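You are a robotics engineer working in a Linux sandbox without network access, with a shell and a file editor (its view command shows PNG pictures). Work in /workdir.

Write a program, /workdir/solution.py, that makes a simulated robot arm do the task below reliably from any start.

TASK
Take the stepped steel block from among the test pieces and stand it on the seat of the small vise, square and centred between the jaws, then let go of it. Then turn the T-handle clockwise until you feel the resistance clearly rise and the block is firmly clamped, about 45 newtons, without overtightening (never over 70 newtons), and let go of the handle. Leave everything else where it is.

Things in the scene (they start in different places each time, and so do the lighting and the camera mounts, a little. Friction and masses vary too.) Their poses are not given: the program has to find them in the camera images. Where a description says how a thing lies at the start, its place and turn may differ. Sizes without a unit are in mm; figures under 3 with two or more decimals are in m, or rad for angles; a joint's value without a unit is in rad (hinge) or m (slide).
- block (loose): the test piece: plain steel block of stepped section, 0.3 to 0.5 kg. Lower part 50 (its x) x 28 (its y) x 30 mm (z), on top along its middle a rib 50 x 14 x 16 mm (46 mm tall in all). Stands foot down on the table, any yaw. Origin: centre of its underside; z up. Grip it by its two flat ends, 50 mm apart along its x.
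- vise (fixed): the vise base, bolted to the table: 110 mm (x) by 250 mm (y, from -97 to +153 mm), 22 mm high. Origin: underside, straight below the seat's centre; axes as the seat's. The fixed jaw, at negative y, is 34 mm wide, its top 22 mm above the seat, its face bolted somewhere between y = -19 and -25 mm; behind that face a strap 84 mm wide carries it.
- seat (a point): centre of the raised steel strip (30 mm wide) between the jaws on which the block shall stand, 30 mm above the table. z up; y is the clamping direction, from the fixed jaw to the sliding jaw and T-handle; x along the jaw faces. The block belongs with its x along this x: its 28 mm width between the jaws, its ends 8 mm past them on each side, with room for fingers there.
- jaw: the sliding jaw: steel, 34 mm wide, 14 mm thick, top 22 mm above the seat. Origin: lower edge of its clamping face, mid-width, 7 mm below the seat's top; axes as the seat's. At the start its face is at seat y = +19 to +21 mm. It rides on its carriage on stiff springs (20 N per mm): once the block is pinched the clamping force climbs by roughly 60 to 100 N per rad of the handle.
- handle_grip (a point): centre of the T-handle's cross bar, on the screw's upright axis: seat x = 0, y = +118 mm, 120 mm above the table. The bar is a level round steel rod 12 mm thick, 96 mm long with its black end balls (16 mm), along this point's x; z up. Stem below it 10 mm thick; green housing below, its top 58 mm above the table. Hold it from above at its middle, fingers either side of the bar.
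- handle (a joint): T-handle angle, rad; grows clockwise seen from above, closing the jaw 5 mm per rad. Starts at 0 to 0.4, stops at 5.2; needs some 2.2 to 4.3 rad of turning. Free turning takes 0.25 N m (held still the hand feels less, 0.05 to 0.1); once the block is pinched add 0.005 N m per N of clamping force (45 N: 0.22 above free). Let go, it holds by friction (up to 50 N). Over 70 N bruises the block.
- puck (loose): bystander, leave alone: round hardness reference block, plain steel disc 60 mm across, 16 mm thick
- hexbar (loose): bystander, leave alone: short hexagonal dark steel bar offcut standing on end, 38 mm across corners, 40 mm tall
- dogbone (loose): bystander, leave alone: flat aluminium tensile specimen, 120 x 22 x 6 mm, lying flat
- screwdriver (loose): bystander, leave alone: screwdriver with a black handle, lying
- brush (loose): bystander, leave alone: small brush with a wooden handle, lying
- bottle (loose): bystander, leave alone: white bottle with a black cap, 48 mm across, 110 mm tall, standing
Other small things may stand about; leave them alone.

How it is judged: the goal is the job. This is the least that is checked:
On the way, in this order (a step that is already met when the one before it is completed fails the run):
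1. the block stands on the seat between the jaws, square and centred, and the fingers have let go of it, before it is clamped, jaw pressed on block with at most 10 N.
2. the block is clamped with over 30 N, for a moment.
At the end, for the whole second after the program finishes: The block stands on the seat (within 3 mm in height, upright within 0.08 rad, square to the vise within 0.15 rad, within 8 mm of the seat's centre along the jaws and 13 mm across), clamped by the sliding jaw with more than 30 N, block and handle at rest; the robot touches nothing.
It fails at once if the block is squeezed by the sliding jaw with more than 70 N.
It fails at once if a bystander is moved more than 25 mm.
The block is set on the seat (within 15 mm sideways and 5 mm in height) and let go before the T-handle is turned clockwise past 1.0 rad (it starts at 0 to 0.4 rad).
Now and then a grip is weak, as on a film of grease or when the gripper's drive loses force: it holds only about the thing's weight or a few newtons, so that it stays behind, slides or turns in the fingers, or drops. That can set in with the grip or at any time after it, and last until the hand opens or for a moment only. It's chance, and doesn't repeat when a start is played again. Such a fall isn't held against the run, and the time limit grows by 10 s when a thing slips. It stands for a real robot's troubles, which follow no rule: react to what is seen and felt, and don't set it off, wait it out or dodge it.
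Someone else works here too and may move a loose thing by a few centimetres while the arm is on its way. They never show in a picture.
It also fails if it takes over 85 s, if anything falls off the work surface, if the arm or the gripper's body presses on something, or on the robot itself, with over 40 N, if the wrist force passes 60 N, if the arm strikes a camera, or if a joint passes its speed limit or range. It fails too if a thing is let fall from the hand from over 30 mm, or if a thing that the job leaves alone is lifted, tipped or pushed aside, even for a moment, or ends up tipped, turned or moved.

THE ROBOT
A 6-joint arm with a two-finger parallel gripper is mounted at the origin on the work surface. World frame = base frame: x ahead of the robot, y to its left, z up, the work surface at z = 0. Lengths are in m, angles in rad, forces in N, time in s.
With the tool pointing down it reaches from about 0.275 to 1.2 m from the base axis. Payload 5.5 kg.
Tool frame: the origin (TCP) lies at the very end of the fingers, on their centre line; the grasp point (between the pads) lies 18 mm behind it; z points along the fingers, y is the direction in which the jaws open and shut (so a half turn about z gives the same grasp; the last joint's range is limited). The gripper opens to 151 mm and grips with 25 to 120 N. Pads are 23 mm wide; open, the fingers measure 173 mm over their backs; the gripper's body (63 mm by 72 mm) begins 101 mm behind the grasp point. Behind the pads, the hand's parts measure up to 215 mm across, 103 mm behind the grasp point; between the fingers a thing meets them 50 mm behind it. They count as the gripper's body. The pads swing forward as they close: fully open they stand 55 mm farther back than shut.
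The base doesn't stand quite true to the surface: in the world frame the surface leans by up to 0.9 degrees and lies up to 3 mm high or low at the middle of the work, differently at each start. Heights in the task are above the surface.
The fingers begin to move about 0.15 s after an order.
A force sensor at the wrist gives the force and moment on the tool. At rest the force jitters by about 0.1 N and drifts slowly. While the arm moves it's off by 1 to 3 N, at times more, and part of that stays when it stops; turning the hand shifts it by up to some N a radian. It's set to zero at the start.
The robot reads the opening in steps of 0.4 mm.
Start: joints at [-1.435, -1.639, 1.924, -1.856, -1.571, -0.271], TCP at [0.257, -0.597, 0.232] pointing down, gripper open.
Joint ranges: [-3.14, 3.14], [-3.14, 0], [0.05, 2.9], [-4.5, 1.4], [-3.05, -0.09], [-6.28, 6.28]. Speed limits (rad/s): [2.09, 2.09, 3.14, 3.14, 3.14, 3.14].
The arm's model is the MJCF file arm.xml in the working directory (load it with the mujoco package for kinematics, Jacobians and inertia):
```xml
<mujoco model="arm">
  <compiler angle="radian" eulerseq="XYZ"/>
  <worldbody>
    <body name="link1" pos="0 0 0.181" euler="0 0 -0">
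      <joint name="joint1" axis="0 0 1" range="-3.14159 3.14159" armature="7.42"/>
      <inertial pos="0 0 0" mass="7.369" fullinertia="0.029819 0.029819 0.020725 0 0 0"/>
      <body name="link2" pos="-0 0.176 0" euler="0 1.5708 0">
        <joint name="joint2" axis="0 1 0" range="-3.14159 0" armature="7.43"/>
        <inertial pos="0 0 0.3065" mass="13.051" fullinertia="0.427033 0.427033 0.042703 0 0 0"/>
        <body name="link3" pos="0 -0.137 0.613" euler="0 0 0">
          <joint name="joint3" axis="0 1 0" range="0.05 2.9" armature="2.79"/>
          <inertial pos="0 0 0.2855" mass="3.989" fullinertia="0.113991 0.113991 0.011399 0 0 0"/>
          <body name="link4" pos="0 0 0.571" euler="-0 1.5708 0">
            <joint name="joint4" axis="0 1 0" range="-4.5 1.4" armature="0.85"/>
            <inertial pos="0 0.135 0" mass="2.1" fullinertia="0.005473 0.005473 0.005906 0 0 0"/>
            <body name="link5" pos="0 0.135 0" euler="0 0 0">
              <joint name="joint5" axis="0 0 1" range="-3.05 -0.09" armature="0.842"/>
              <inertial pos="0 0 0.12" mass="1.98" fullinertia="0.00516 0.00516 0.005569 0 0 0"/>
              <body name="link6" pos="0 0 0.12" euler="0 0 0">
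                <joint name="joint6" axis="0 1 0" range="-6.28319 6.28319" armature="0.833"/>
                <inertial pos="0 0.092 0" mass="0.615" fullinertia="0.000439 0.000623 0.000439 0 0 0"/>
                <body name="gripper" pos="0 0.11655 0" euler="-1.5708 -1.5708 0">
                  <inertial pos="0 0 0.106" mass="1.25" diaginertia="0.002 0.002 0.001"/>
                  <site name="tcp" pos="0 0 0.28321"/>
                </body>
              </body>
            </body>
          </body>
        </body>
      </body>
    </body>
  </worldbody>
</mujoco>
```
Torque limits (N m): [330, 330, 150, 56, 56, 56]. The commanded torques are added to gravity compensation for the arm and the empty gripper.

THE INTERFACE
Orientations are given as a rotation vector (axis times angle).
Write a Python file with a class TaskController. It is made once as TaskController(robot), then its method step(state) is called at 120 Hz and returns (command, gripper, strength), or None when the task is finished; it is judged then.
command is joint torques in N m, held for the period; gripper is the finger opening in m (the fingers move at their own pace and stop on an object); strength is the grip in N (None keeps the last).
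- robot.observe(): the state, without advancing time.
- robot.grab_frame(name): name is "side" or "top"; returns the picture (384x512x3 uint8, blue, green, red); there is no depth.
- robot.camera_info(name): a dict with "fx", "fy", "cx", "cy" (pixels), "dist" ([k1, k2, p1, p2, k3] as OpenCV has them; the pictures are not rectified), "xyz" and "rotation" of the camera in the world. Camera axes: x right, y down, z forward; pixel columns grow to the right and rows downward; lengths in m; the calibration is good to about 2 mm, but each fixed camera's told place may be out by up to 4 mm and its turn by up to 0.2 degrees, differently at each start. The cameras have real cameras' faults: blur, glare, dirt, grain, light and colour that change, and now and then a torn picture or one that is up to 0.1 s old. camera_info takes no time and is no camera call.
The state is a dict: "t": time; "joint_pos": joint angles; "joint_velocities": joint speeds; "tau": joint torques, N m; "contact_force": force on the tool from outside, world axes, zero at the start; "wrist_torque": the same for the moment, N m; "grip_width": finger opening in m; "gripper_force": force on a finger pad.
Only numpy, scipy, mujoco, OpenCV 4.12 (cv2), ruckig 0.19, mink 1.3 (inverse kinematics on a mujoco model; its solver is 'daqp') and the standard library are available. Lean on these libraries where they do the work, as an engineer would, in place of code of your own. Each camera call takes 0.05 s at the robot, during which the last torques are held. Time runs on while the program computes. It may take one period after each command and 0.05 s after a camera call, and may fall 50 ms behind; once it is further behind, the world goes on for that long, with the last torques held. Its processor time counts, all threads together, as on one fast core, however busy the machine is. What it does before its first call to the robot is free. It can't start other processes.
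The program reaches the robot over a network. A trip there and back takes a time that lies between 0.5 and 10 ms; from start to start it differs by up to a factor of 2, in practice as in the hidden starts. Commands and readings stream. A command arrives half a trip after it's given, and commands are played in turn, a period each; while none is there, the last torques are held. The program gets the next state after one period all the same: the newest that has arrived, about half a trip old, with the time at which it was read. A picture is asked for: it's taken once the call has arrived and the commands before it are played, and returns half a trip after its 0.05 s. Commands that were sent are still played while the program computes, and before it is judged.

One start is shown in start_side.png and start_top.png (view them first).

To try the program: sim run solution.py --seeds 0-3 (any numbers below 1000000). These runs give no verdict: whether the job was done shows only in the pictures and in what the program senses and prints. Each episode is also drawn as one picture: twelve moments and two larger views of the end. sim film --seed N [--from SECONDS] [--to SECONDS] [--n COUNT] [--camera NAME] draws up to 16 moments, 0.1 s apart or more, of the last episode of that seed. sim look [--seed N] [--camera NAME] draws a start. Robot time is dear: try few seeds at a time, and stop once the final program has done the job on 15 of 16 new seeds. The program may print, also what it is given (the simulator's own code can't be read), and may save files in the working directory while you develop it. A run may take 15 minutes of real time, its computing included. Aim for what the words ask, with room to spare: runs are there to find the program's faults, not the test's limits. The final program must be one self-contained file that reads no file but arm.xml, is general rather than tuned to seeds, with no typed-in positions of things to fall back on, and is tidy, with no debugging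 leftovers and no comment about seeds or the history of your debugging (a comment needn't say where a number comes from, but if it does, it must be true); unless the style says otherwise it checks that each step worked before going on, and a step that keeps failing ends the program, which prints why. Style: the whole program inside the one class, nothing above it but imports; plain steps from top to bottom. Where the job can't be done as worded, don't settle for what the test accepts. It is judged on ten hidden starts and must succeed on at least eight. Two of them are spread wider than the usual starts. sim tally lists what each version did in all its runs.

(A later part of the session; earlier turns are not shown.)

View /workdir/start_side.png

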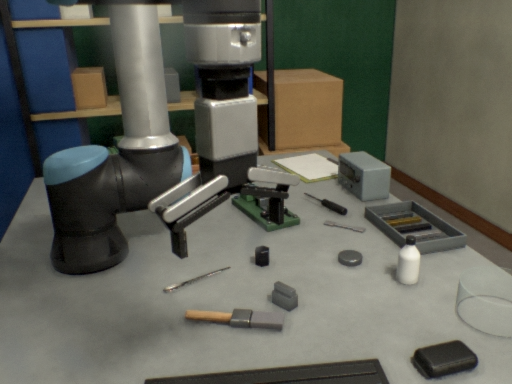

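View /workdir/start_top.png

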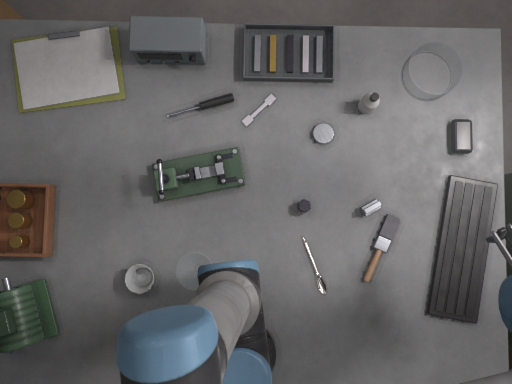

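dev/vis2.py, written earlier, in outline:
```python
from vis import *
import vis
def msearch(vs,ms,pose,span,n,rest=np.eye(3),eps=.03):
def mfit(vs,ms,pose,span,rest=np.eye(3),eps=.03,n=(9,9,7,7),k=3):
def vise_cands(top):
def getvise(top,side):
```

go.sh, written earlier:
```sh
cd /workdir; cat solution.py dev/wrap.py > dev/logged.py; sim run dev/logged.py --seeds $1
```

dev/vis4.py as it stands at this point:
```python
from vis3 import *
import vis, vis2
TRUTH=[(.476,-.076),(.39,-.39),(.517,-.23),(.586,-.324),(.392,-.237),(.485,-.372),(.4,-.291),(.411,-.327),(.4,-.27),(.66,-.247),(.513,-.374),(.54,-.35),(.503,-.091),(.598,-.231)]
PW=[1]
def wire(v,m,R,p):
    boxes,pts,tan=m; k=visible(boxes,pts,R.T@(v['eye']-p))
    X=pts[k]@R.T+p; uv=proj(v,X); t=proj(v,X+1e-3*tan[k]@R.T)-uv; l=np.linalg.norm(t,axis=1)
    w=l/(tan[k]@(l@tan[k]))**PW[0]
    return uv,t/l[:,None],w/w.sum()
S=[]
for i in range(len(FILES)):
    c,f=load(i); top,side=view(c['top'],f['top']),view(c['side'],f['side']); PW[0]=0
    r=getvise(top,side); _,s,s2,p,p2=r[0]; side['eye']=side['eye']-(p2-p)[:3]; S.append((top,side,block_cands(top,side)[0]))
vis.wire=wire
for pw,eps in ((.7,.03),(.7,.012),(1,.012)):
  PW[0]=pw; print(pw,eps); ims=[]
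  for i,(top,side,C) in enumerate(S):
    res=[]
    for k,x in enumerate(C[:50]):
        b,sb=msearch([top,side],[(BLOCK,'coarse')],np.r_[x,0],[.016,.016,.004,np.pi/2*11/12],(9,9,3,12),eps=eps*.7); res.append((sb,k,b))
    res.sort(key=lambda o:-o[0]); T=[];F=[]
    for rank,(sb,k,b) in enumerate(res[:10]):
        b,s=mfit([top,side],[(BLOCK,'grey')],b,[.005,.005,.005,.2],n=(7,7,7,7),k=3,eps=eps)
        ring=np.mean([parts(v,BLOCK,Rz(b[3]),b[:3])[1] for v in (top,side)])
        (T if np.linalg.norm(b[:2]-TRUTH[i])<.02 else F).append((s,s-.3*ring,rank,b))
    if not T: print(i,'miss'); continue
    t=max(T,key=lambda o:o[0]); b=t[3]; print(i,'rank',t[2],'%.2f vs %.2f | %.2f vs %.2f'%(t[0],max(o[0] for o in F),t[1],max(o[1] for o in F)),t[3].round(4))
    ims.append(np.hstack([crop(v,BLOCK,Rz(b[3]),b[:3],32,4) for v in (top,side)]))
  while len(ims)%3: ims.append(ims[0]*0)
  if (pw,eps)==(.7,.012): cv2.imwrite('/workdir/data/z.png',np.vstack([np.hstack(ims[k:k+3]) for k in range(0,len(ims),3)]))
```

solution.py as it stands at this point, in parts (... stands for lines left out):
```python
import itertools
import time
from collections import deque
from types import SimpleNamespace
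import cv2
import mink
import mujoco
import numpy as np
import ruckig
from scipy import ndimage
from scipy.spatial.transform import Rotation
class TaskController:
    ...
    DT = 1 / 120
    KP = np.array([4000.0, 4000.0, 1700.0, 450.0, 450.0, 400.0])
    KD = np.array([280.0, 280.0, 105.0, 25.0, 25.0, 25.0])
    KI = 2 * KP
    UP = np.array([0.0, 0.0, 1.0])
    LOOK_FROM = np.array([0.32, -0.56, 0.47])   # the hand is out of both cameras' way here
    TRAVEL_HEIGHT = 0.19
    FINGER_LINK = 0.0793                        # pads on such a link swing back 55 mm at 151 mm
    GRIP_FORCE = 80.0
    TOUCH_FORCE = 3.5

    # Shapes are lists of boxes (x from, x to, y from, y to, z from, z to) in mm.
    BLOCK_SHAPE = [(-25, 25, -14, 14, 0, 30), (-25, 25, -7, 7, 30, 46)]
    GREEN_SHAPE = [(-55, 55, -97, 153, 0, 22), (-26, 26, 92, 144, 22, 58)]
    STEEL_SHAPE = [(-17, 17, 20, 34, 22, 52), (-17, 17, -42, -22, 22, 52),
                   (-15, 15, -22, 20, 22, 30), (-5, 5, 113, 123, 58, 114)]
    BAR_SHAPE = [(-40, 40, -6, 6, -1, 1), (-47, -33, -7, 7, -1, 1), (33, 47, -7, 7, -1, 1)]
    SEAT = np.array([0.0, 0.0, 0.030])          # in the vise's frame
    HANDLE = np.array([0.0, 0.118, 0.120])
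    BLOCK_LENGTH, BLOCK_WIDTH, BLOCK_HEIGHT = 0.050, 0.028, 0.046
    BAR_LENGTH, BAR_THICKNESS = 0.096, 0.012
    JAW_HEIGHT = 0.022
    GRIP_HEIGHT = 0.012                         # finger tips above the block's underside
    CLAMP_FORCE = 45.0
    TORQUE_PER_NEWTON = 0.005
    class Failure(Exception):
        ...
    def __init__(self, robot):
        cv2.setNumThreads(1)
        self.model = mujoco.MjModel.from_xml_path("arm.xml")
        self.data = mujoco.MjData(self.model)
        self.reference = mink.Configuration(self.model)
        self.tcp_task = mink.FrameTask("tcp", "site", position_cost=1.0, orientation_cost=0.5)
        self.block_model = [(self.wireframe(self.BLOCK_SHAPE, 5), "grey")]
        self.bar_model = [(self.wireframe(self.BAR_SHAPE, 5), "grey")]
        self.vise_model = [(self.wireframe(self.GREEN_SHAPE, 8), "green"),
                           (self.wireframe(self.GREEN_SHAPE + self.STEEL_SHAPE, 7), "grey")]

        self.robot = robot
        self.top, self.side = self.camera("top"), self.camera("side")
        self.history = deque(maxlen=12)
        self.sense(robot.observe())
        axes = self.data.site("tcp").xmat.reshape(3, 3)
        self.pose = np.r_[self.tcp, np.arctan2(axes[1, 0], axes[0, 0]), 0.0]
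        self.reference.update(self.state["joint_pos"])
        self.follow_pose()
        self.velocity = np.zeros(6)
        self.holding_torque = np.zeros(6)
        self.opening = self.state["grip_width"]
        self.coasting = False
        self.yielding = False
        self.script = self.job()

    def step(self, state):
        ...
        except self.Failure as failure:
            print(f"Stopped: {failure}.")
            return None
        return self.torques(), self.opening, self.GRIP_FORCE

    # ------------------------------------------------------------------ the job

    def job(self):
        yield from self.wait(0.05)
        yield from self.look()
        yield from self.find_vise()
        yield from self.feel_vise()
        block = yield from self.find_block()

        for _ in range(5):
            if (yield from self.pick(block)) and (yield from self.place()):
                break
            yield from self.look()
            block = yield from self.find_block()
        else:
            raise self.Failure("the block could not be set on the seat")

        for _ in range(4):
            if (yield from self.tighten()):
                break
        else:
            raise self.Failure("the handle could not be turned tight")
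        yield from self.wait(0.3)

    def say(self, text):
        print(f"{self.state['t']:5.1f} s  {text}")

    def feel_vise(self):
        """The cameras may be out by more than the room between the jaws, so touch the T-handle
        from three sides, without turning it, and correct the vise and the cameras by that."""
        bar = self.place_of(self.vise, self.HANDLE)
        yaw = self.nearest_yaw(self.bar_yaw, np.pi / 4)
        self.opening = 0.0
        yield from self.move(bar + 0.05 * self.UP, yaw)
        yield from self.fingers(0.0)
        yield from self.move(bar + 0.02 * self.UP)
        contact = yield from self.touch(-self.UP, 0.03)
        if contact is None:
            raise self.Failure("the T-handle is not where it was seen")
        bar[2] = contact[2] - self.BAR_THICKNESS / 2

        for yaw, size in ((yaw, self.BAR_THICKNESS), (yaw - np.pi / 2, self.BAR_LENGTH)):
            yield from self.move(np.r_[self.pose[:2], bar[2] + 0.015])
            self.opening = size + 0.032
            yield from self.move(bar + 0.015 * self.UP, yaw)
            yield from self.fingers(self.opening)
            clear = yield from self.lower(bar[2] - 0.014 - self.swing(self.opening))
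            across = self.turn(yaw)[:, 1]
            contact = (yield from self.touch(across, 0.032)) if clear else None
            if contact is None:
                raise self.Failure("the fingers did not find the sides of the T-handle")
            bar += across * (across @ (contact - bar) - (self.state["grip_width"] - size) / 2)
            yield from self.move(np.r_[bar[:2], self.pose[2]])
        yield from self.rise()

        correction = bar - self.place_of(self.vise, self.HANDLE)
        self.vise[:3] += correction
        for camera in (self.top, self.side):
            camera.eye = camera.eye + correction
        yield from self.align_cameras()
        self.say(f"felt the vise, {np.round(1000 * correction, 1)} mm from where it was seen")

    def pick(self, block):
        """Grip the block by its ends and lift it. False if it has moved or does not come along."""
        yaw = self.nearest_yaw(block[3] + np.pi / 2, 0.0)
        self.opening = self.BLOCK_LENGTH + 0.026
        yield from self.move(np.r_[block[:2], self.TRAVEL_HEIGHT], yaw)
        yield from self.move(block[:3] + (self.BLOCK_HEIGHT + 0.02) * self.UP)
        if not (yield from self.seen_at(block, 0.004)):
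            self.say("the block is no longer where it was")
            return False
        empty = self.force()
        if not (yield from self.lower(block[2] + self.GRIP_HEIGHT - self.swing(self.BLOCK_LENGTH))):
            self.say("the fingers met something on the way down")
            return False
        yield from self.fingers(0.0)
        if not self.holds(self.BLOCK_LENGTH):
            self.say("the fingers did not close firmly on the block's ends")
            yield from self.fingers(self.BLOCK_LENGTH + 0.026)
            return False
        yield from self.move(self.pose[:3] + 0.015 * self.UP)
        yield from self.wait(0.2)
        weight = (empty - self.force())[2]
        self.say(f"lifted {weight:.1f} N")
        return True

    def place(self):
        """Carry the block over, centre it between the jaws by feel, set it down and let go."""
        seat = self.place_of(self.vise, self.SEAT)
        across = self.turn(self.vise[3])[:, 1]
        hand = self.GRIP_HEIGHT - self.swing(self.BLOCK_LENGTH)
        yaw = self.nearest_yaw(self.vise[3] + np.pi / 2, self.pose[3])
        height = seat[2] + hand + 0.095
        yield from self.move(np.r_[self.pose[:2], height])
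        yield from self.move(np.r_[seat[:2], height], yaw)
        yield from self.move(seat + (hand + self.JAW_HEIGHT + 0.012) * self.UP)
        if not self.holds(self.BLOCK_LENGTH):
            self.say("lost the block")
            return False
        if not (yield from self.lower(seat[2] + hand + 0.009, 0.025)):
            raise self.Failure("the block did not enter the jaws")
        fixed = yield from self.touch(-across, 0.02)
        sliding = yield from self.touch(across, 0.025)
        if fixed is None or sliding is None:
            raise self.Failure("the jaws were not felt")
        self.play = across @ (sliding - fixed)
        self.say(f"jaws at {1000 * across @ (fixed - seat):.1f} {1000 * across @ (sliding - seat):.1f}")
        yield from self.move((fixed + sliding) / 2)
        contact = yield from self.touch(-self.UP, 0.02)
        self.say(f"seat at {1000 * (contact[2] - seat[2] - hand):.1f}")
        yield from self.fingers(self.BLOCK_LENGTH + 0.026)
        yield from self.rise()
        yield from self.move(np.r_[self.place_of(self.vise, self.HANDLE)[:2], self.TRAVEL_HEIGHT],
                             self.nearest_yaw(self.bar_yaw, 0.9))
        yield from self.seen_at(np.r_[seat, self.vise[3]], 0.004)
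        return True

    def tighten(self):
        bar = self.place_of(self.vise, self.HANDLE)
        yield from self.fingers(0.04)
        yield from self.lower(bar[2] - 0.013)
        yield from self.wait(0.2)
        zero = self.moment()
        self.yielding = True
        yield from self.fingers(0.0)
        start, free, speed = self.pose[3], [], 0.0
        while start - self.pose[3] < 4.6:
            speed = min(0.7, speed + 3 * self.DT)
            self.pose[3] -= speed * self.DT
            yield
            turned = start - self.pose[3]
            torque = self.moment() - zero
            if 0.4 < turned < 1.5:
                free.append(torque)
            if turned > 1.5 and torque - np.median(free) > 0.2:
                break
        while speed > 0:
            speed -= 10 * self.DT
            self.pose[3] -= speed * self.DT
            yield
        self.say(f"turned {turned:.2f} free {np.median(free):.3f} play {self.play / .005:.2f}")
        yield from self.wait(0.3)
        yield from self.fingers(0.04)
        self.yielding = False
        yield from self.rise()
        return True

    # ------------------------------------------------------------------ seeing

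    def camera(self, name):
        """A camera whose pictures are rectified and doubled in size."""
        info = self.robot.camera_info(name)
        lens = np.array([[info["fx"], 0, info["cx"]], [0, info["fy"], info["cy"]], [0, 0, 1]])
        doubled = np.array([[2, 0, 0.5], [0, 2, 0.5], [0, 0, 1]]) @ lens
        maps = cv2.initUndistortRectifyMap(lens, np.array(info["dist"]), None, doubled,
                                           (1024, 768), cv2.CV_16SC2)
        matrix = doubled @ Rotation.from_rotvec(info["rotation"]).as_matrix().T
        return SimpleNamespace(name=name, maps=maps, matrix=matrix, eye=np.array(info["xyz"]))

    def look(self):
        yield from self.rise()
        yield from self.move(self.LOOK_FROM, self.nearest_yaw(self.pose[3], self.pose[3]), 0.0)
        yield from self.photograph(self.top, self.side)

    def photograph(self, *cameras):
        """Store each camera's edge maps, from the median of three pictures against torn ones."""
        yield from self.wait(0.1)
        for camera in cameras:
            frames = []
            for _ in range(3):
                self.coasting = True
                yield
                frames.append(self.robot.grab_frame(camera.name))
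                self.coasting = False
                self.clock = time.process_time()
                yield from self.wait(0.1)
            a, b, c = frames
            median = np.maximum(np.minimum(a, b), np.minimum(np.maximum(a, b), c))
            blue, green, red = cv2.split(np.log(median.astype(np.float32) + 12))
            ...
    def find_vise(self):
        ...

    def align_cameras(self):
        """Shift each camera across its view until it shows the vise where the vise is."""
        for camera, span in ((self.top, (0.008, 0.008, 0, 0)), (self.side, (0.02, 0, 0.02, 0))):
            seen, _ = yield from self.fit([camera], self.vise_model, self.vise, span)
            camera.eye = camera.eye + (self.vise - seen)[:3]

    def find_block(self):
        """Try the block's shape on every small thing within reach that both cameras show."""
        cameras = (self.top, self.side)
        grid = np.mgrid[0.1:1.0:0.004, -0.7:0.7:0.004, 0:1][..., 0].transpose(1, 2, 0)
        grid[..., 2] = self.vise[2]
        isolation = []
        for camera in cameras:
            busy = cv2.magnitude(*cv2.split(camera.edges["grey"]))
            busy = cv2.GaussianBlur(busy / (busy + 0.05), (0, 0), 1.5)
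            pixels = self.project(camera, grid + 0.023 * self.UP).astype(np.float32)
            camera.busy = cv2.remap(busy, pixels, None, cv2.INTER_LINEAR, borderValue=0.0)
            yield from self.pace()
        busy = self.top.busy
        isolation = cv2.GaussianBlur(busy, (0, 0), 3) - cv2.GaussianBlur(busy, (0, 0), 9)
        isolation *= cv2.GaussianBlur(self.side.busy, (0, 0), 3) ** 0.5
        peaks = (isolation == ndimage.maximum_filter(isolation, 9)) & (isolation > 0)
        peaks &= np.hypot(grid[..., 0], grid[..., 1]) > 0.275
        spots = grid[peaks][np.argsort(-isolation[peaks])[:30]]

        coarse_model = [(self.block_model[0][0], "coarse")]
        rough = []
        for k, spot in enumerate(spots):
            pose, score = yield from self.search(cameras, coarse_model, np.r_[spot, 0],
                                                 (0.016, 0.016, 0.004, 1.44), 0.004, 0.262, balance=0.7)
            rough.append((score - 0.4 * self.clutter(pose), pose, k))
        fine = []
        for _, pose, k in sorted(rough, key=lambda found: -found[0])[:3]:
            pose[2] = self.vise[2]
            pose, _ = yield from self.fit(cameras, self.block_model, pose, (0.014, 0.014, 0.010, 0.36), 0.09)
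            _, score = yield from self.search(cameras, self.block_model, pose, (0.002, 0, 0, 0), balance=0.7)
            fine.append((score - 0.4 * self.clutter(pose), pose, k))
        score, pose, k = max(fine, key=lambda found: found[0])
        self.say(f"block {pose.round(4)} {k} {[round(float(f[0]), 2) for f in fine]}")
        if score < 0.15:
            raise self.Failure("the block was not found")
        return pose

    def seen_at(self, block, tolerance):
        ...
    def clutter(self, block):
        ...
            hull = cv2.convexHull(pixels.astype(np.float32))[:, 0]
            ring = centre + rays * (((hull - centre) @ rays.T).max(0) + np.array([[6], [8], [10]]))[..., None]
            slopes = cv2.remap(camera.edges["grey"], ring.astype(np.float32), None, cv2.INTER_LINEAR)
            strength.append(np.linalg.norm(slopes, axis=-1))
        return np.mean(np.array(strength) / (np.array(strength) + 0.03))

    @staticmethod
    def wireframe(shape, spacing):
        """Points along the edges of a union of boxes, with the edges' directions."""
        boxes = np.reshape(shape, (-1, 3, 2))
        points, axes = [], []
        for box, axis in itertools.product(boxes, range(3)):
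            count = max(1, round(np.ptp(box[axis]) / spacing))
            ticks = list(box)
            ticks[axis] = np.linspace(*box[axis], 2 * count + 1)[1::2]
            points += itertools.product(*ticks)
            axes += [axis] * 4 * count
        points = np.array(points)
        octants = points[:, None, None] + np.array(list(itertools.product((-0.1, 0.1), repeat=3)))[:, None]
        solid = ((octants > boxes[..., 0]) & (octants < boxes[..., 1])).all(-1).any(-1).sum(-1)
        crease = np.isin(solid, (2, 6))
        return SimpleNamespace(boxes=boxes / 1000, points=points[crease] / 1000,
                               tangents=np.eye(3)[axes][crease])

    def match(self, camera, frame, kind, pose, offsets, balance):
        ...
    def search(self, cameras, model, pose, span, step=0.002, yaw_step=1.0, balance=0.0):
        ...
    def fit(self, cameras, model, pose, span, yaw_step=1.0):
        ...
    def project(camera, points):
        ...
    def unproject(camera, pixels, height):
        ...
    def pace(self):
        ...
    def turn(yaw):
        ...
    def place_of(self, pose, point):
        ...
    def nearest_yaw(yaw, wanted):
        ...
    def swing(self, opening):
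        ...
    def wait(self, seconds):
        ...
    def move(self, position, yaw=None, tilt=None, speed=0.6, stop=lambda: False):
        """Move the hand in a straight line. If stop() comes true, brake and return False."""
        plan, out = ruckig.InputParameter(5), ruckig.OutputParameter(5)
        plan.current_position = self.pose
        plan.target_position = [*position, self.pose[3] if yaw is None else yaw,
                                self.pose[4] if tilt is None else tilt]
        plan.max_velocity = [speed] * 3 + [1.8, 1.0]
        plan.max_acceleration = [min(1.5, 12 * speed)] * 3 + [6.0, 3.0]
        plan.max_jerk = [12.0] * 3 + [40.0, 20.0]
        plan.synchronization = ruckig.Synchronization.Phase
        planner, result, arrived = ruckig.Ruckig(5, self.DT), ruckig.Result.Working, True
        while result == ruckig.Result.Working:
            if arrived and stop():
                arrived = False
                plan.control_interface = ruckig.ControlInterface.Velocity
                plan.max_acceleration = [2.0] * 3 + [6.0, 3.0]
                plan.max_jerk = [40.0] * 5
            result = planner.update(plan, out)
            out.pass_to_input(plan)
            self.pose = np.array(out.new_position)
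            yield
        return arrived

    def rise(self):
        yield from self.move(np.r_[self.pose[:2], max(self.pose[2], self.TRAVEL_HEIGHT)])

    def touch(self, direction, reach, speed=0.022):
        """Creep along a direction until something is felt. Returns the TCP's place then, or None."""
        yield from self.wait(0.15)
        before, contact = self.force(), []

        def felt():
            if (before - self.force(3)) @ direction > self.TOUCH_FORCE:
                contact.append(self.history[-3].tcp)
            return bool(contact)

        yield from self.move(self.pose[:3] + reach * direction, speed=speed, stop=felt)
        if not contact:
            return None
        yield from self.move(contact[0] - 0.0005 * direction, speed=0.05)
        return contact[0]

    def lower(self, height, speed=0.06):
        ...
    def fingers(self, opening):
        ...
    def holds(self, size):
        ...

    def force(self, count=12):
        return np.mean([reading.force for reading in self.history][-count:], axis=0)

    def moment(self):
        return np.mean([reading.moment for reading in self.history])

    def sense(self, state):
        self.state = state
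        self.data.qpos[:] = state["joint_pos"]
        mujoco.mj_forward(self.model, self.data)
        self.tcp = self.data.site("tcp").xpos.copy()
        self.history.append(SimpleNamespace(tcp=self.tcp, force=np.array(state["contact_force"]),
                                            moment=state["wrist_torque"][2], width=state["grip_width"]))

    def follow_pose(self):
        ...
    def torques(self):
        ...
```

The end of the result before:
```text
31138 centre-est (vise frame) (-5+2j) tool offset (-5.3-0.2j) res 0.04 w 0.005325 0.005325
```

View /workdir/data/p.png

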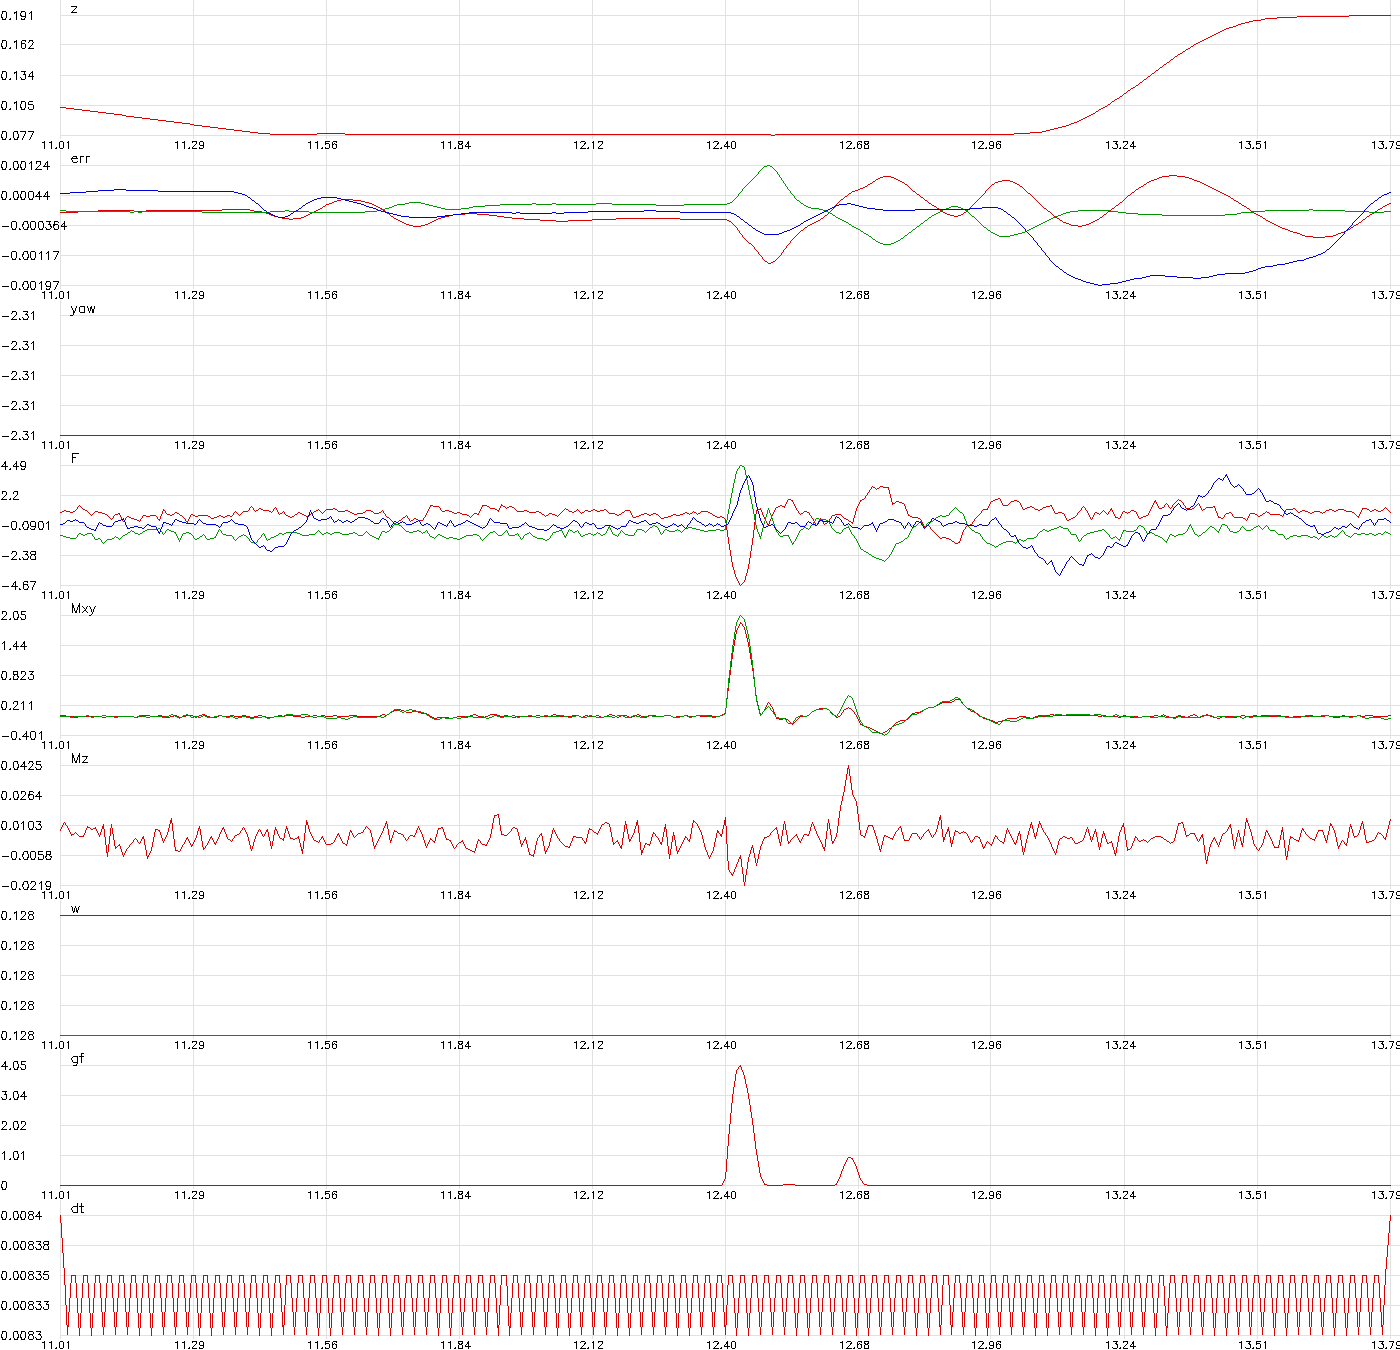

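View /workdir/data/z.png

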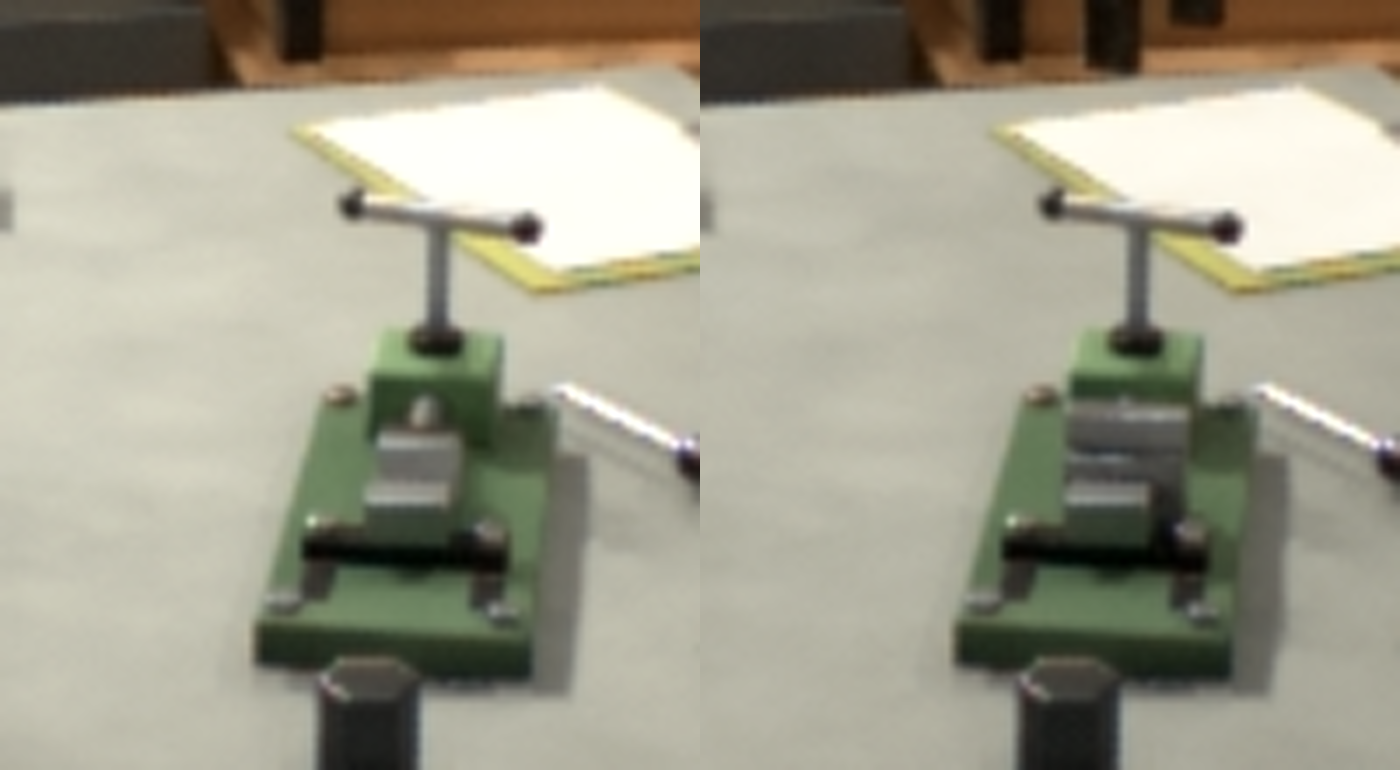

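```bash
cd /workdir/dev; cat > ortho.py <<'E'
from vis2 import *
acc={22:[],52:[],58:[],120:[]}; ims=[]
for i in range(len(FILES)):
    c,f=load(i); top,side=view(c['top'],f['top']),view(c['side'],f['side'])
    _,s,s2,p,p2=getvise(top,side)[0]
    for z in acc:
        X=np.mgrid[-70:70:.25,-110:170:.25,z:z+1][...,0].transpose(1,2,0)/1000@Rz(p[3]).T+p[:3]
        im=cv2.remap(top['im'],proj(top,X).astype(np.float32),None,cv2.INTER_CUBIC); acc[z].append(im/im.mean()*100)
out=[]
for z in (22,54-2):
    im=np.clip(np.mean(acc[z],0),0,255).astype(np.uint8)
    for y in range(-100,170,10):
        cv2.line(im,((y+110)*4,270),((y+110)*4,290),(0,0,255)); 
        if y%20==0: cv2.putText(im,str(y),((y+110)*4-12,20),0,.4,(0,255,255))
    for x in range(-60,70,10):
        for yy in (13,140,300,560,900,1052): cv2.line(im,(yy-5,(x+70)*4),(yy+5,(x+70)*4),(0,0,255))
    for y in (-97,153): cv2.line(im,((y+110)*4,100),((y+110)*4,460),(255,0,255))
    out.append(im)
cv2.imwrite('/workdir/data/z.png',np.vstack(out))
E
python ortho.py
```

View /workdir/data/z.png

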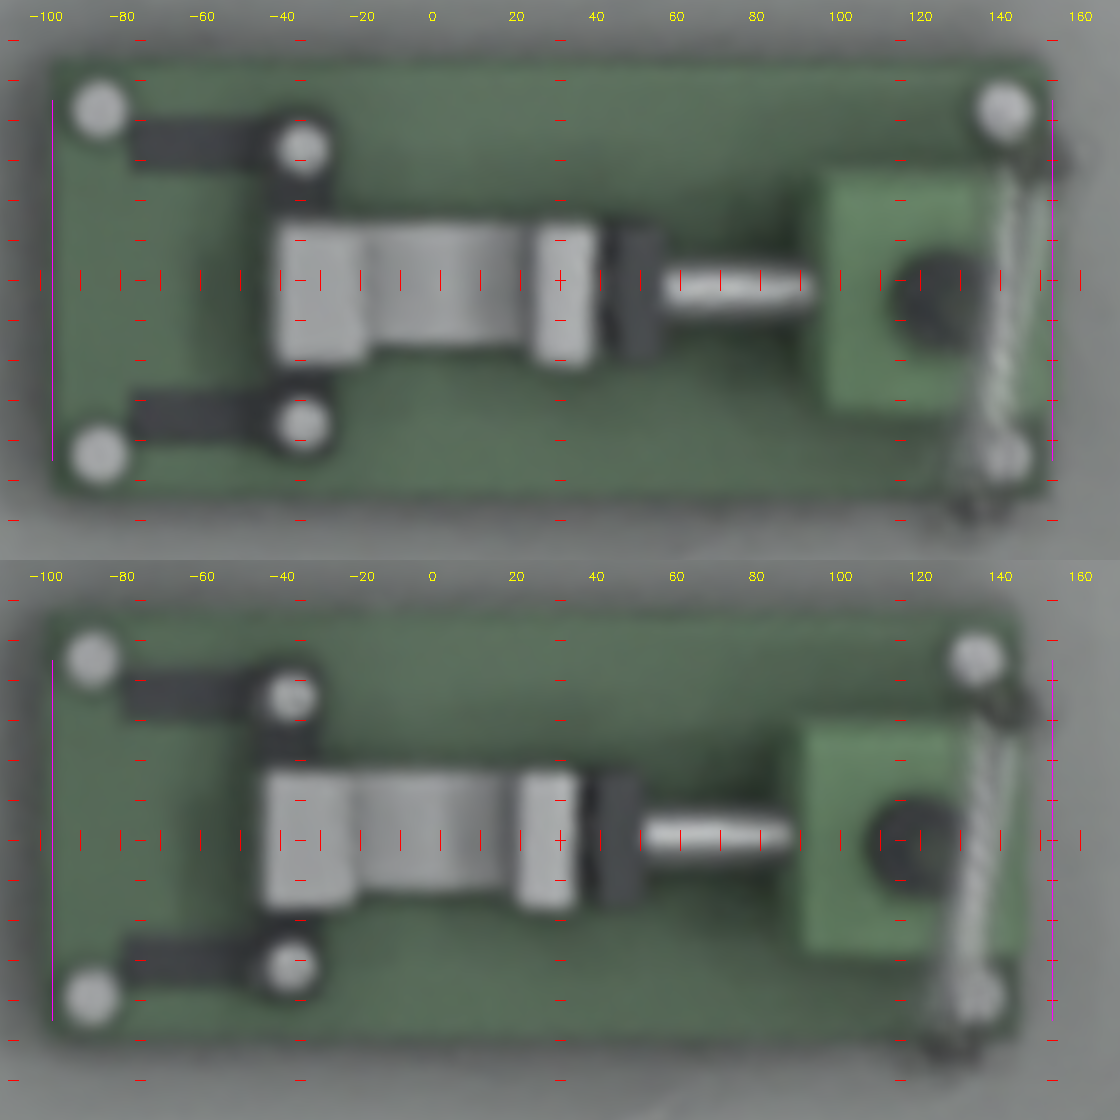

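```bash
cd /workdir; python - <<'E'
s=open('solution.py').read()
def rep(a,b):
    global s
    assert s.count(a)==1,(s.count(a),a); s=s.replace(a,b)
def between(a,b,new):
    global s
    i=s.index(a); j=s.index(b,i); s=s[:i]+new+s[j:]
rep("(-26, 26, 92, 144, 22, 58)","(-29, 29, 90, 146, 22, 58)")
rep("(-17, 17, -42, -22, 22, 52)","(-17, 17, -44, -22, 22, 52)")
rep("    TOUCH_FORCE = 3.5\n","")
rep('''        self.bar_model =''','''        self.seated_model = [(self.wireframe(self.BLOCK_SHAPE, 4, self.JAWS_SHAPE), "grey")]
        self.bar_model =''')
rep('''    BAR_SHAPE =''','''    JAWS_SHAPE = [(-17, 17, -44, -20, -8, 22), (-17, 17, 20, 34, -8, 22)]     # about the seat
    BAR_SHAPE =''')
between("    def job(self):","    # ------------------------------------------------------------------ seeing",'''    def job(self):
        yield from self.wait(0.05)
        yield from self.look()
        yield from self.find_vise()
        yield from self.feel_vise()
        block = yield from self.find_block()

        for _ in range(5):
            if (yield from self.pick(block)):
                yield from self.place(block)
            yield from self.look()
            block = yield from self.find_block()
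            if self.seated(block):
                break
        else:
            raise self.Failure("the block could not be set on the seat")

        self.turned, self.torque_log = 0.0, []
        self.bar_yaw = self.nearest_yaw(self.bar_yaw, 0.9)
        for _ in range(4):
            if (yield from self.tighten()):
                break
        else:
            raise self.Failure("the handle keeps slipping from the fingers")
        yield from self.rise()
        yield from self.seen_at(block, 0.012)

    def say(self, text):
        print(f"{self.state['t']:5.1f} s  {text}")

    def feel_vise(self):
        """The cameras may be out by more than the room between the jaws, so touch the T-handle's
        top, sides and ends, without turning it, and correct the vise and the cameras by that."""
        bar = self.place_of(self.vise, self.HANDLE)
        yaw = self.nearest_yaw(self.bar_yaw, -0.5)
        self.opening = 0.0
        yield from self.move(bar + 0.05 * self.UP, yaw)
        yield from self.fingers(0.0)
        yield from self.move(bar + 0.02 * self.UP)
        contact = yield from self.touch(-self.UP, 0.03)
        if contact is None:
            raise self.Failure("the T-handle is not where it was seen")
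        bar[2] = contact[2] - self.BAR_THICKNESS / 2

        for yaw, size in ((yaw, self.BAR_THICKNESS), (yaw + np.pi / 2, self.BAR_LENGTH)):
            opening = size + 0.028
            yield from self.move(bar + 0.013 * self.UP)
            self.opening = opening
            yield from self.move(bar + (0.013 - 0.6 * self.swing(opening)) * self.UP, yaw)
            yield from self.fingers(opening)
            clear = yield from self.lower(bar[2] - 0.012 - self.swing(opening))
            play = (yield from self.centre(self.turn(yaw)[:, 1], 0.026, 0.045)) if clear else None
            if play is None:
                raise self.Failure("the fingers did not find both sides of the T-handle")
            self.say(f"play {play:.4f}")
            bar[:2] = self.pose[:2]
        yield from self.rise()

        correction = bar - self.place_of(self.vise, self.HANDLE)
        self.vise[:3] += correction
        for camera in (self.top, self.side):
            camera.eye = camera.eye + correction
        yield from self.align_cameras()
        self.say(f"felt the vise, {np.round(1000 * correction, 1)} mm from where it was seen")

    def pick(self, block):
        """Grip the block by its ends and lift it. False if it has moved or does not come along."""
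        yaw = self.nearest_yaw(block[3] + np.pi / 2, self.nearest_yaw(self.vise[3] + np.pi / 2, 1.5))
        self.opening = self.BLOCK_LENGTH + 0.026
        yield from self.move(np.r_[block[:2], self.TRAVEL_HEIGHT], yaw)
        yield from self.move(block[:3] + (self.BLOCK_HEIGHT + 0.008) * self.UP)
        if not (yield from self.seen_at(block, 0.004)):
            self.say("the block is no longer where it was")
            return False
        if not (yield from self.lower(block[2] + self.GRIP_HEIGHT - self.swing(self.BLOCK_LENGTH))):
            self.say("the fingers met something on the way down")
            return False
        yield from self.wait(0.15)
        empty = self.force()
        yield from self.grip()
        if not self.holds(self.BLOCK_LENGTH):
            self.say("the fingers did not close firmly on the block's ends")
            yield from self.release(self.BLOCK_LENGTH + 0.026)
            return False
        yield from self.move(self.pose[:3] + 0.012 * self.UP, speed=0.05)
        yield from self.wait(0.2)
        weight = (empty - self.force())[2]
        self.say(f"lifted {weight:.1f} N")
        if weight < 2.0:
            self.say("the block stayed behind")
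            yield from self.release(self.BLOCK_LENGTH + 0.026)
            return False
        return True

    def place(self, block):
        """Carry the block over, centre it between the jaws by feel, set it down and let go."""
        across = self.turn(self.vise[3])[:, 1]
        goal = self.place_of(self.vise, self.SEAT)
        goal[2] += self.GRIP_HEIGHT - self.swing(self.BLOCK_LENGTH)
        yaw = self.nearest_yaw(self.vise[3] + np.pi / 2, self.pose[3])
        height = goal[2] + 0.095

        def lost():
            return abs(self.state["grip_width"] - self.BLOCK_LENGTH) > 0.004

        if not ((yield from self.move(np.r_[self.pose[:2], height], speed=0.25, stop=lost))
                and (yield from self.move(np.r_[goal[:2], height], yaw, speed=0.35, stop=lost))
                and (yield from self.move(goal + (self.JAW_HEIGHT + 0.022) * self.UP, stop=lost))):
            self.say("the block slipped out of the fingers")
            self.opening = self.BLOCK_LENGTH + 0.026
            return
        for shift in (-0.006, 0.012, -0.018, 0.024, -0.012):
            if (yield from self.lower(goal[2] + 0.008, 0.025)):
                break
            self.say("the block met something early")
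            yield from self.move(self.pose[:3] + 0.002 * self.UP)
            if (yield from self.touch(np.sign(shift) * across, abs(shift))) is not None:
                break
        else:
            raise self.Failure("the block did not enter the jaws")
        self.play = yield from self.centre(across, 0.016, 0.02)
        self.say(f"play {self.play} centre {1000 * across @ (self.pose[:3] - goal):.1f}")
        contact = yield from self.touch(-self.UP, self.pose[2] - goal[2] + 0.009, 0.012)
        self.say(f"seat at {None if contact is None else 1000 * (contact[2] - goal[2])}")
        yield from self.release(self.BLOCK_LENGTH + 0.026)

    def seated(self, block):
        offset = self.turn(-self.vise[3]) @ (block[:3] - self.place_of(self.vise, self.SEAT))
        skew = self.nearest_yaw(block[3] - self.vise[3], 0.0)
        self.say(f"offset {np.round(1000 * offset, 1)} skew {skew:.3f}")
        return np.all(abs(offset) < (0.005, 0.008, 0.008)) and abs(skew) < 0.12

    def tighten(self):
        """Turn the handle until its torque has risen by what the clamping force takes.
        False if the grip gave way before that."""
        bar = self.place_of(self.vise, self.HANDLE)
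        self.opening = 0.036
        if self.pose[2] > bar[2]:
            yield from self.move(np.r_[bar[:2], self.TRAVEL_HEIGHT], self.bar_yaw)
            yield from self.move(bar + 0.012 * self.UP)
        if not (yield from self.lower(bar[2] - 0.013)):
            raise self.Failure("the fingers do not fit over the T-handle")
        yield from self.wait(0.15)
        zero = self.moment()[2]
        yield from self.grip()
        width, speed, rise, peak = self.state["grip_width"], 0.0, 0.0, 0.0
        self.yielding = True
        firm = tight = False
        while True:
            firm = self.state["gripper_force"] > self.GRIP_FORCE / 2 and self.state["grip_width"] < width + 0.002
            torque = self.moment()[2] - zero
            before = [past for angle, past in self.torque_log if 0.8 < self.turned - angle < 1.3]
            rise = torque - (np.median(before) if len(before) > 20 else 0.28)
            peak = max(peak, rise) if tight else rise
            tight = tight or rise > 0.9 * self.CLAMP_FORCE * self.TORQUE_PER_NEWTON
            going = firm and not tight and self.turned < 4.7
            speed = min(0.7, speed + 3 * self.DT) if going else speed - 10 * self.DT
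            if speed <= 0:
                break
            if speed == 0.7:
                self.torque_log.append((self.turned, torque))
            self.turned += speed * self.DT
            self.pose[3] -= speed * self.DT
            yield
        self.say(f"turned {self.turned:.2f} force {peak / self.TORQUE_PER_NEWTON:.1f} play {(self.play or 0) / .005:.2f} firm {firm}")
        yield from self.wait(0.1)
        yield from self.release(0.036)
        if firm and not tight:
            raise self.Failure("the handle has come to its end without meeting resistance")
        return tight

''')
between("    def find_block(self):","        grid = np.mgrid",'''    def find_block(self):
        """Try the block's shape on the seat, then on every small thing that both cameras show."""
        cameras = (self.top, self.side)
        seat = np.r_[self.place_of(self.vise, self.SEAT), self.vise[3]]
        pose, s0 = yield from self.fit(cameras, self.seated_model, seat, (0.012, 0.012, 0.004, 0.2), 0.1)
        _, score = yield from self.search(cameras, self.seated_model, pose, (0.002, 0, 0, 0), balance=0.7)
        self.say(f"seat scores {s0:.2f} {score:.2f}")
        if score > 0.33:
            return pose
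''')
rep("def wireframe(shape, spacing):","def wireframe(shape, spacing, screens=()):")
rep("boxes=boxes / 1000,","boxes=np.reshape([*shape, *screens], (-1, 3, 2)) / 1000,\n                              ")
rep("plan.max_jerk = [40.0] * 5","plan.max_jerk = [80.0] * 5")
between("    def touch(self","    def sense(self",'''    def touch(self, direction, reach, speed=0.02):
        """Creep along a direction until something is felt. Returns the TCP's place then, or None.
        A sideways contact shows most clearly in the moment, with the hand as its lever."""
        yield from self.wait(0.15)
        force, moment, contact = self.force(), self.moment(), []

        def felt():
            if ((force - self.force(2)) @ direction > 3.0
                    or (self.moment(2) - moment) @ np.cross(self.UP, direction) > 0.5):
                contact.append(self.history[-2].tcp)
            return bool(contact)

        yield from self.move(self.pose[:3] + reach * direction, speed=speed, stop=felt)
        if not contact:
            return None
        yield from self.move(contact[0] - 0.0005 * direction, speed=0.05)
        return contact[0]

    def lower(self, height, speed=0.04):
        """Go down to a height. False if something is in the way."""
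        return (yield from self.touch(-self.UP, self.pose[2] - height, speed)) is None

    def centre(self, direction, reach, span):
        """Feel for a stop on either side and go midway; returns the play between them.
        Without two stops, go back to the start and return None."""
        start = self.pose[:3].copy()
        first = yield from self.touch(direction, reach, 0.025)
        yield from self.move(start, speed=0.08)
        second = None
        if first is not None:
            second = yield from self.touch(-direction, span - direction @ (first - start), 0.025)
        if second is None:
            yield from self.move(start, speed=0.08)
            return None
        yield from self.move(start + direction * (direction @ ((first + second) / 2 - start)), speed=0.08)
        return direction @ (first - second)

    def fingers(self, opening):
        """Order an opening and wait until the fingers have reached it or stopped on something."""
        self.opening = opening
        for tick in range(360):
            widths = [reading.width for reading in self.history]
            if np.ptp(widths) < 0.0005 and (tick > 42 or abs(widths[-1] - opening) < 0.001):
                return
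            yield

    def grip(self):
        """Close slowly while the hand gives way, since the pads swing forward as they close."""
        self.yielding = True
        while self.opening > max(0.0, self.state["grip_width"] - 0.016):
            self.opening = max(0.0, self.opening - 0.05 * self.DT)
            yield
        self.opening = 0.0
        yield from self.wait(0.3)
        self.yielding = False

    def release(self, opening):
        """Ease the grip, then open."""
        self.yielding = True
        self.opening = self.state["grip_width"]
        for _ in range(24):
            self.opening += 0.04 * self.DT
            yield
        yield from self.fingers(opening)
        self.yielding = False

    def holds(self, size):
        return (abs(self.state["grip_width"] - size) < 0.003
                and self.state["gripper_force"] > self.GRIP_FORCE / 2)

    def force(self, count=12):
        return np.mean([reading.force for reading in self.history][-count:], axis=0)

    def moment(self, count=12):
        return np.mean([reading.moment for reading in self.history][-count:], axis=0)

''')
rep('''moment=state["wrist_torque"][2], width''','''moment=np.array(state["wrist_torque"]),
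                                            width''')
open('solution.py','w').write(s)
E
bash dev/go.sh 0-3
```

```text
seed 0: ran (45.87 s)
  peaks (forces smoothed over 0.04 s; joint_speed as a share of its limit): {'wrist_N': 9.25, 'joint_speed': 0.63}
  printed:
      2.5 s  vise [0.551 0.034 0.    5.901] 0.90 bar 0.34 0.45 [2.97024887 0.65392788 0.        ]
      9.5 s  play 0.0276
     15.1 s  play 0.0387
     15.8 s  felt the vise, [-2.9 -3.9  4. ] mm from where it was seen
     15.8 s  seat scores 0.26 0.29
     17.0 s  block [ 0.585 -0.329 -0.    -0.307] 2 [0.4, 0.13, 0.1]
     19.7 s  seen [-2.5  0.   0.   0. ] [0.5 0.  0.  0. ] 0.67 0.66
     23.1 s  lifted 4.0 N
     29.0 s  play 0.00902066213546024 centre -1.6
     30.1 s  seat at -0.7849561524695403
     34.2 s  seat scores 0.52 0.48
     34.2 s  offset [ 1.7 -1.5 -1. ] skew 0.100
     42.6 s  turned 2.77 force 42.6 play 1.80 firm True
     44.6 s  seen [-2.  0.  0.  0.] [-1.   0.  -3.5  0. ] 0.55 0.53
    tag 31138
seed 1: ran (48.04 s)
  peaks (forces smoothed over 0.04 s; joint_speed as a share of its limit): {'wrist_N': 11.81, 'joint_speed': 0.87}
  printed:
      2.6 s  vise [0.533 0.143 0.    0.346] 0.96 bar 0.11 0.49 [-3.46207704  0.71695368  0.        ]
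     10.2 s  play 0.0276
     16.2 s  play 0.0385
     16.9 s  felt the vise, [ 4.4 -8.  -0.8] mm from where it was seen
     17.0 s  seat scores 0.11 0.10
     18.2 s  block [ 0.481  -0.084  -0.0018  0.569 ] 8 [0.28, 0.12, 0.06]
     20.6 s  seen [-1.  0.  0.  0.] [0.5 0.  0.5 0. ] 0.36 0.32
     23.9 s  lifted 3.9 N
     29.7 s  play 0.014374038266858572 centre -2.2
     30.9 s  seat at -1.5006581561619603
     35.1 s  seat scores 0.52 0.45
     35.1 s  offset [ 0.3 -2.2  0.5] skew 0.000
     44.8 s  turned 3.51 force 41.6 play 2.87 firm True
     46.7 s  seen [ 0.   0.  -3.5  0. ] [ 5.   0.  -0.5  0. ] 0.36 0.37
    tag 49080
seed 2: ran (54.65 s)
  peaks (forces smoothed over 0.04 s; joint_speed as a share of its limit): {'wrist_N': 8.97, 'joint_speed': 0.85}; upsets: ['block was moved 19 mm at 19.2 s']
  printed:
      2.5 s  vise [0.494 0.084 0.    5.959] 0.99 bar 0.04 0.60 [2.04344649 4.90655953 0.        ]
      9.9 s  play 0.0280
     16.0 s  play 0.0385
     16.7 s  felt the vise, [-5.7 -1.8  1.8] mm from where it was seen
     16.7 s  seat scores 0.26 0.27
     18.2 s  block [ 5.11e-01 -2.32e-01  3.00e-04  2.25e-02] 5 [0.35, 0.14, 0.15]
     20.8 s  seen [-0.5  0.   0.   0. ] [14.   0.  -5.5  0. ] 0.53 0.30
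     20.8 s  the block is no longer where it was
     23.9 s  seat scores 0.27 0.27
     25.2 s  block [ 0.527  -0.24   -0.0007  0.    ] 6 [0.36, 0.09, 0.14]
     25.2 s  offset [ 139.3 -293.5  -32.5] skew 0.324
     27.6 s  seen [0. 0. 0. 0.] [1. 0. 0. 0.] 0.53 0.54
     31.0 s  lifted 4.9 N
     37.1 s  play 0.013079557300564397 centre 1.0
     38.0 s  seat at 1.5520768586589906
     42.2 s  seat scores 0.60 0.54
     42.2 s  offset [0.5 0.2 4. ] skew 0.000
     51.4 s  turned 3.26 force 42.5 play 2.62 firm True
     53.3 s  seen [-1.   0.   0.5  0. ] [ -0.5   0.  -12.    0. ] 0.57 0.61
    tag 85595
seed 3: ran (54.64 s)
  peaks (forces smoothed over 0.04 s; joint_speed as a share of its limit): {'wrist_N': 9.75, 'joint_speed': 0.86}; upsets: ['block was moved 25 mm at 18.9 s']
  printed:
      2.5 s  vise [0.614 0.067 0.    6.183] 0.99 bar 0.16 0.51 [-1.69276227  1.83971626  0.        ]
      9.9 s  play 0.0269
     16.0 s  play 0.0388
     16.7 s  felt the vise, [-3.4  1.8  0.9] mm from where it was seen
     16.8 s  seat scores 0.21 0.21
     18.1 s  block [ 3.8550e-01 -3.8850e-01 -1.0000e-04 -1.1155e+00] 3 [0.32, 0.11, 0.15]
     20.9 s  seen [0.5 0.  0.  0. ] [-6.   0.   3.5  0. ] 0.53 0.21
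     20.9 s  the block is no longer where it was
     23.9 s  seat scores 0.21 0.21
     25.2 s  block [ 0.3755 -0.365  -0.0021 -1.1155] 2 [0.31, 0.11, 0.15]
     25.2 s  offset [-190.6 -455.3  -33. ] skew -1.015
     27.6 s  seen [-1.  0.  0.  0.] [0.5 0.  1.  0. ] 0.54 0.46
     30.9 s  lifted 4.4 N
     37.3 s  play 0.013556693636022066 centre -0.4
     38.1 s  seat at 3.101548818893074
     42.2 s  seat scores 0.52 0.44
     42.2 s  offset [-0.9 -0.6 -2. ] skew 0.025
     51.4 s  turned 3.23 force 41.0 play 2.71 firm True
     53.3 s  seen [-0.5  0.  -4.   0. ] [ 2.   0.  -3.5  0. ] 0.43 0.48
    tag 77647
seed 0 drawn, picture: /workdir/pics/film_24_0.png
seed 1 drawn, picture: /workdir/pics/film_24_1.png
seed 2 drawn, picture: /workdir/pics/film_24_2.png
seed 3 drawn, picture: /workdir/pics/film_24_3.png
4 run
```

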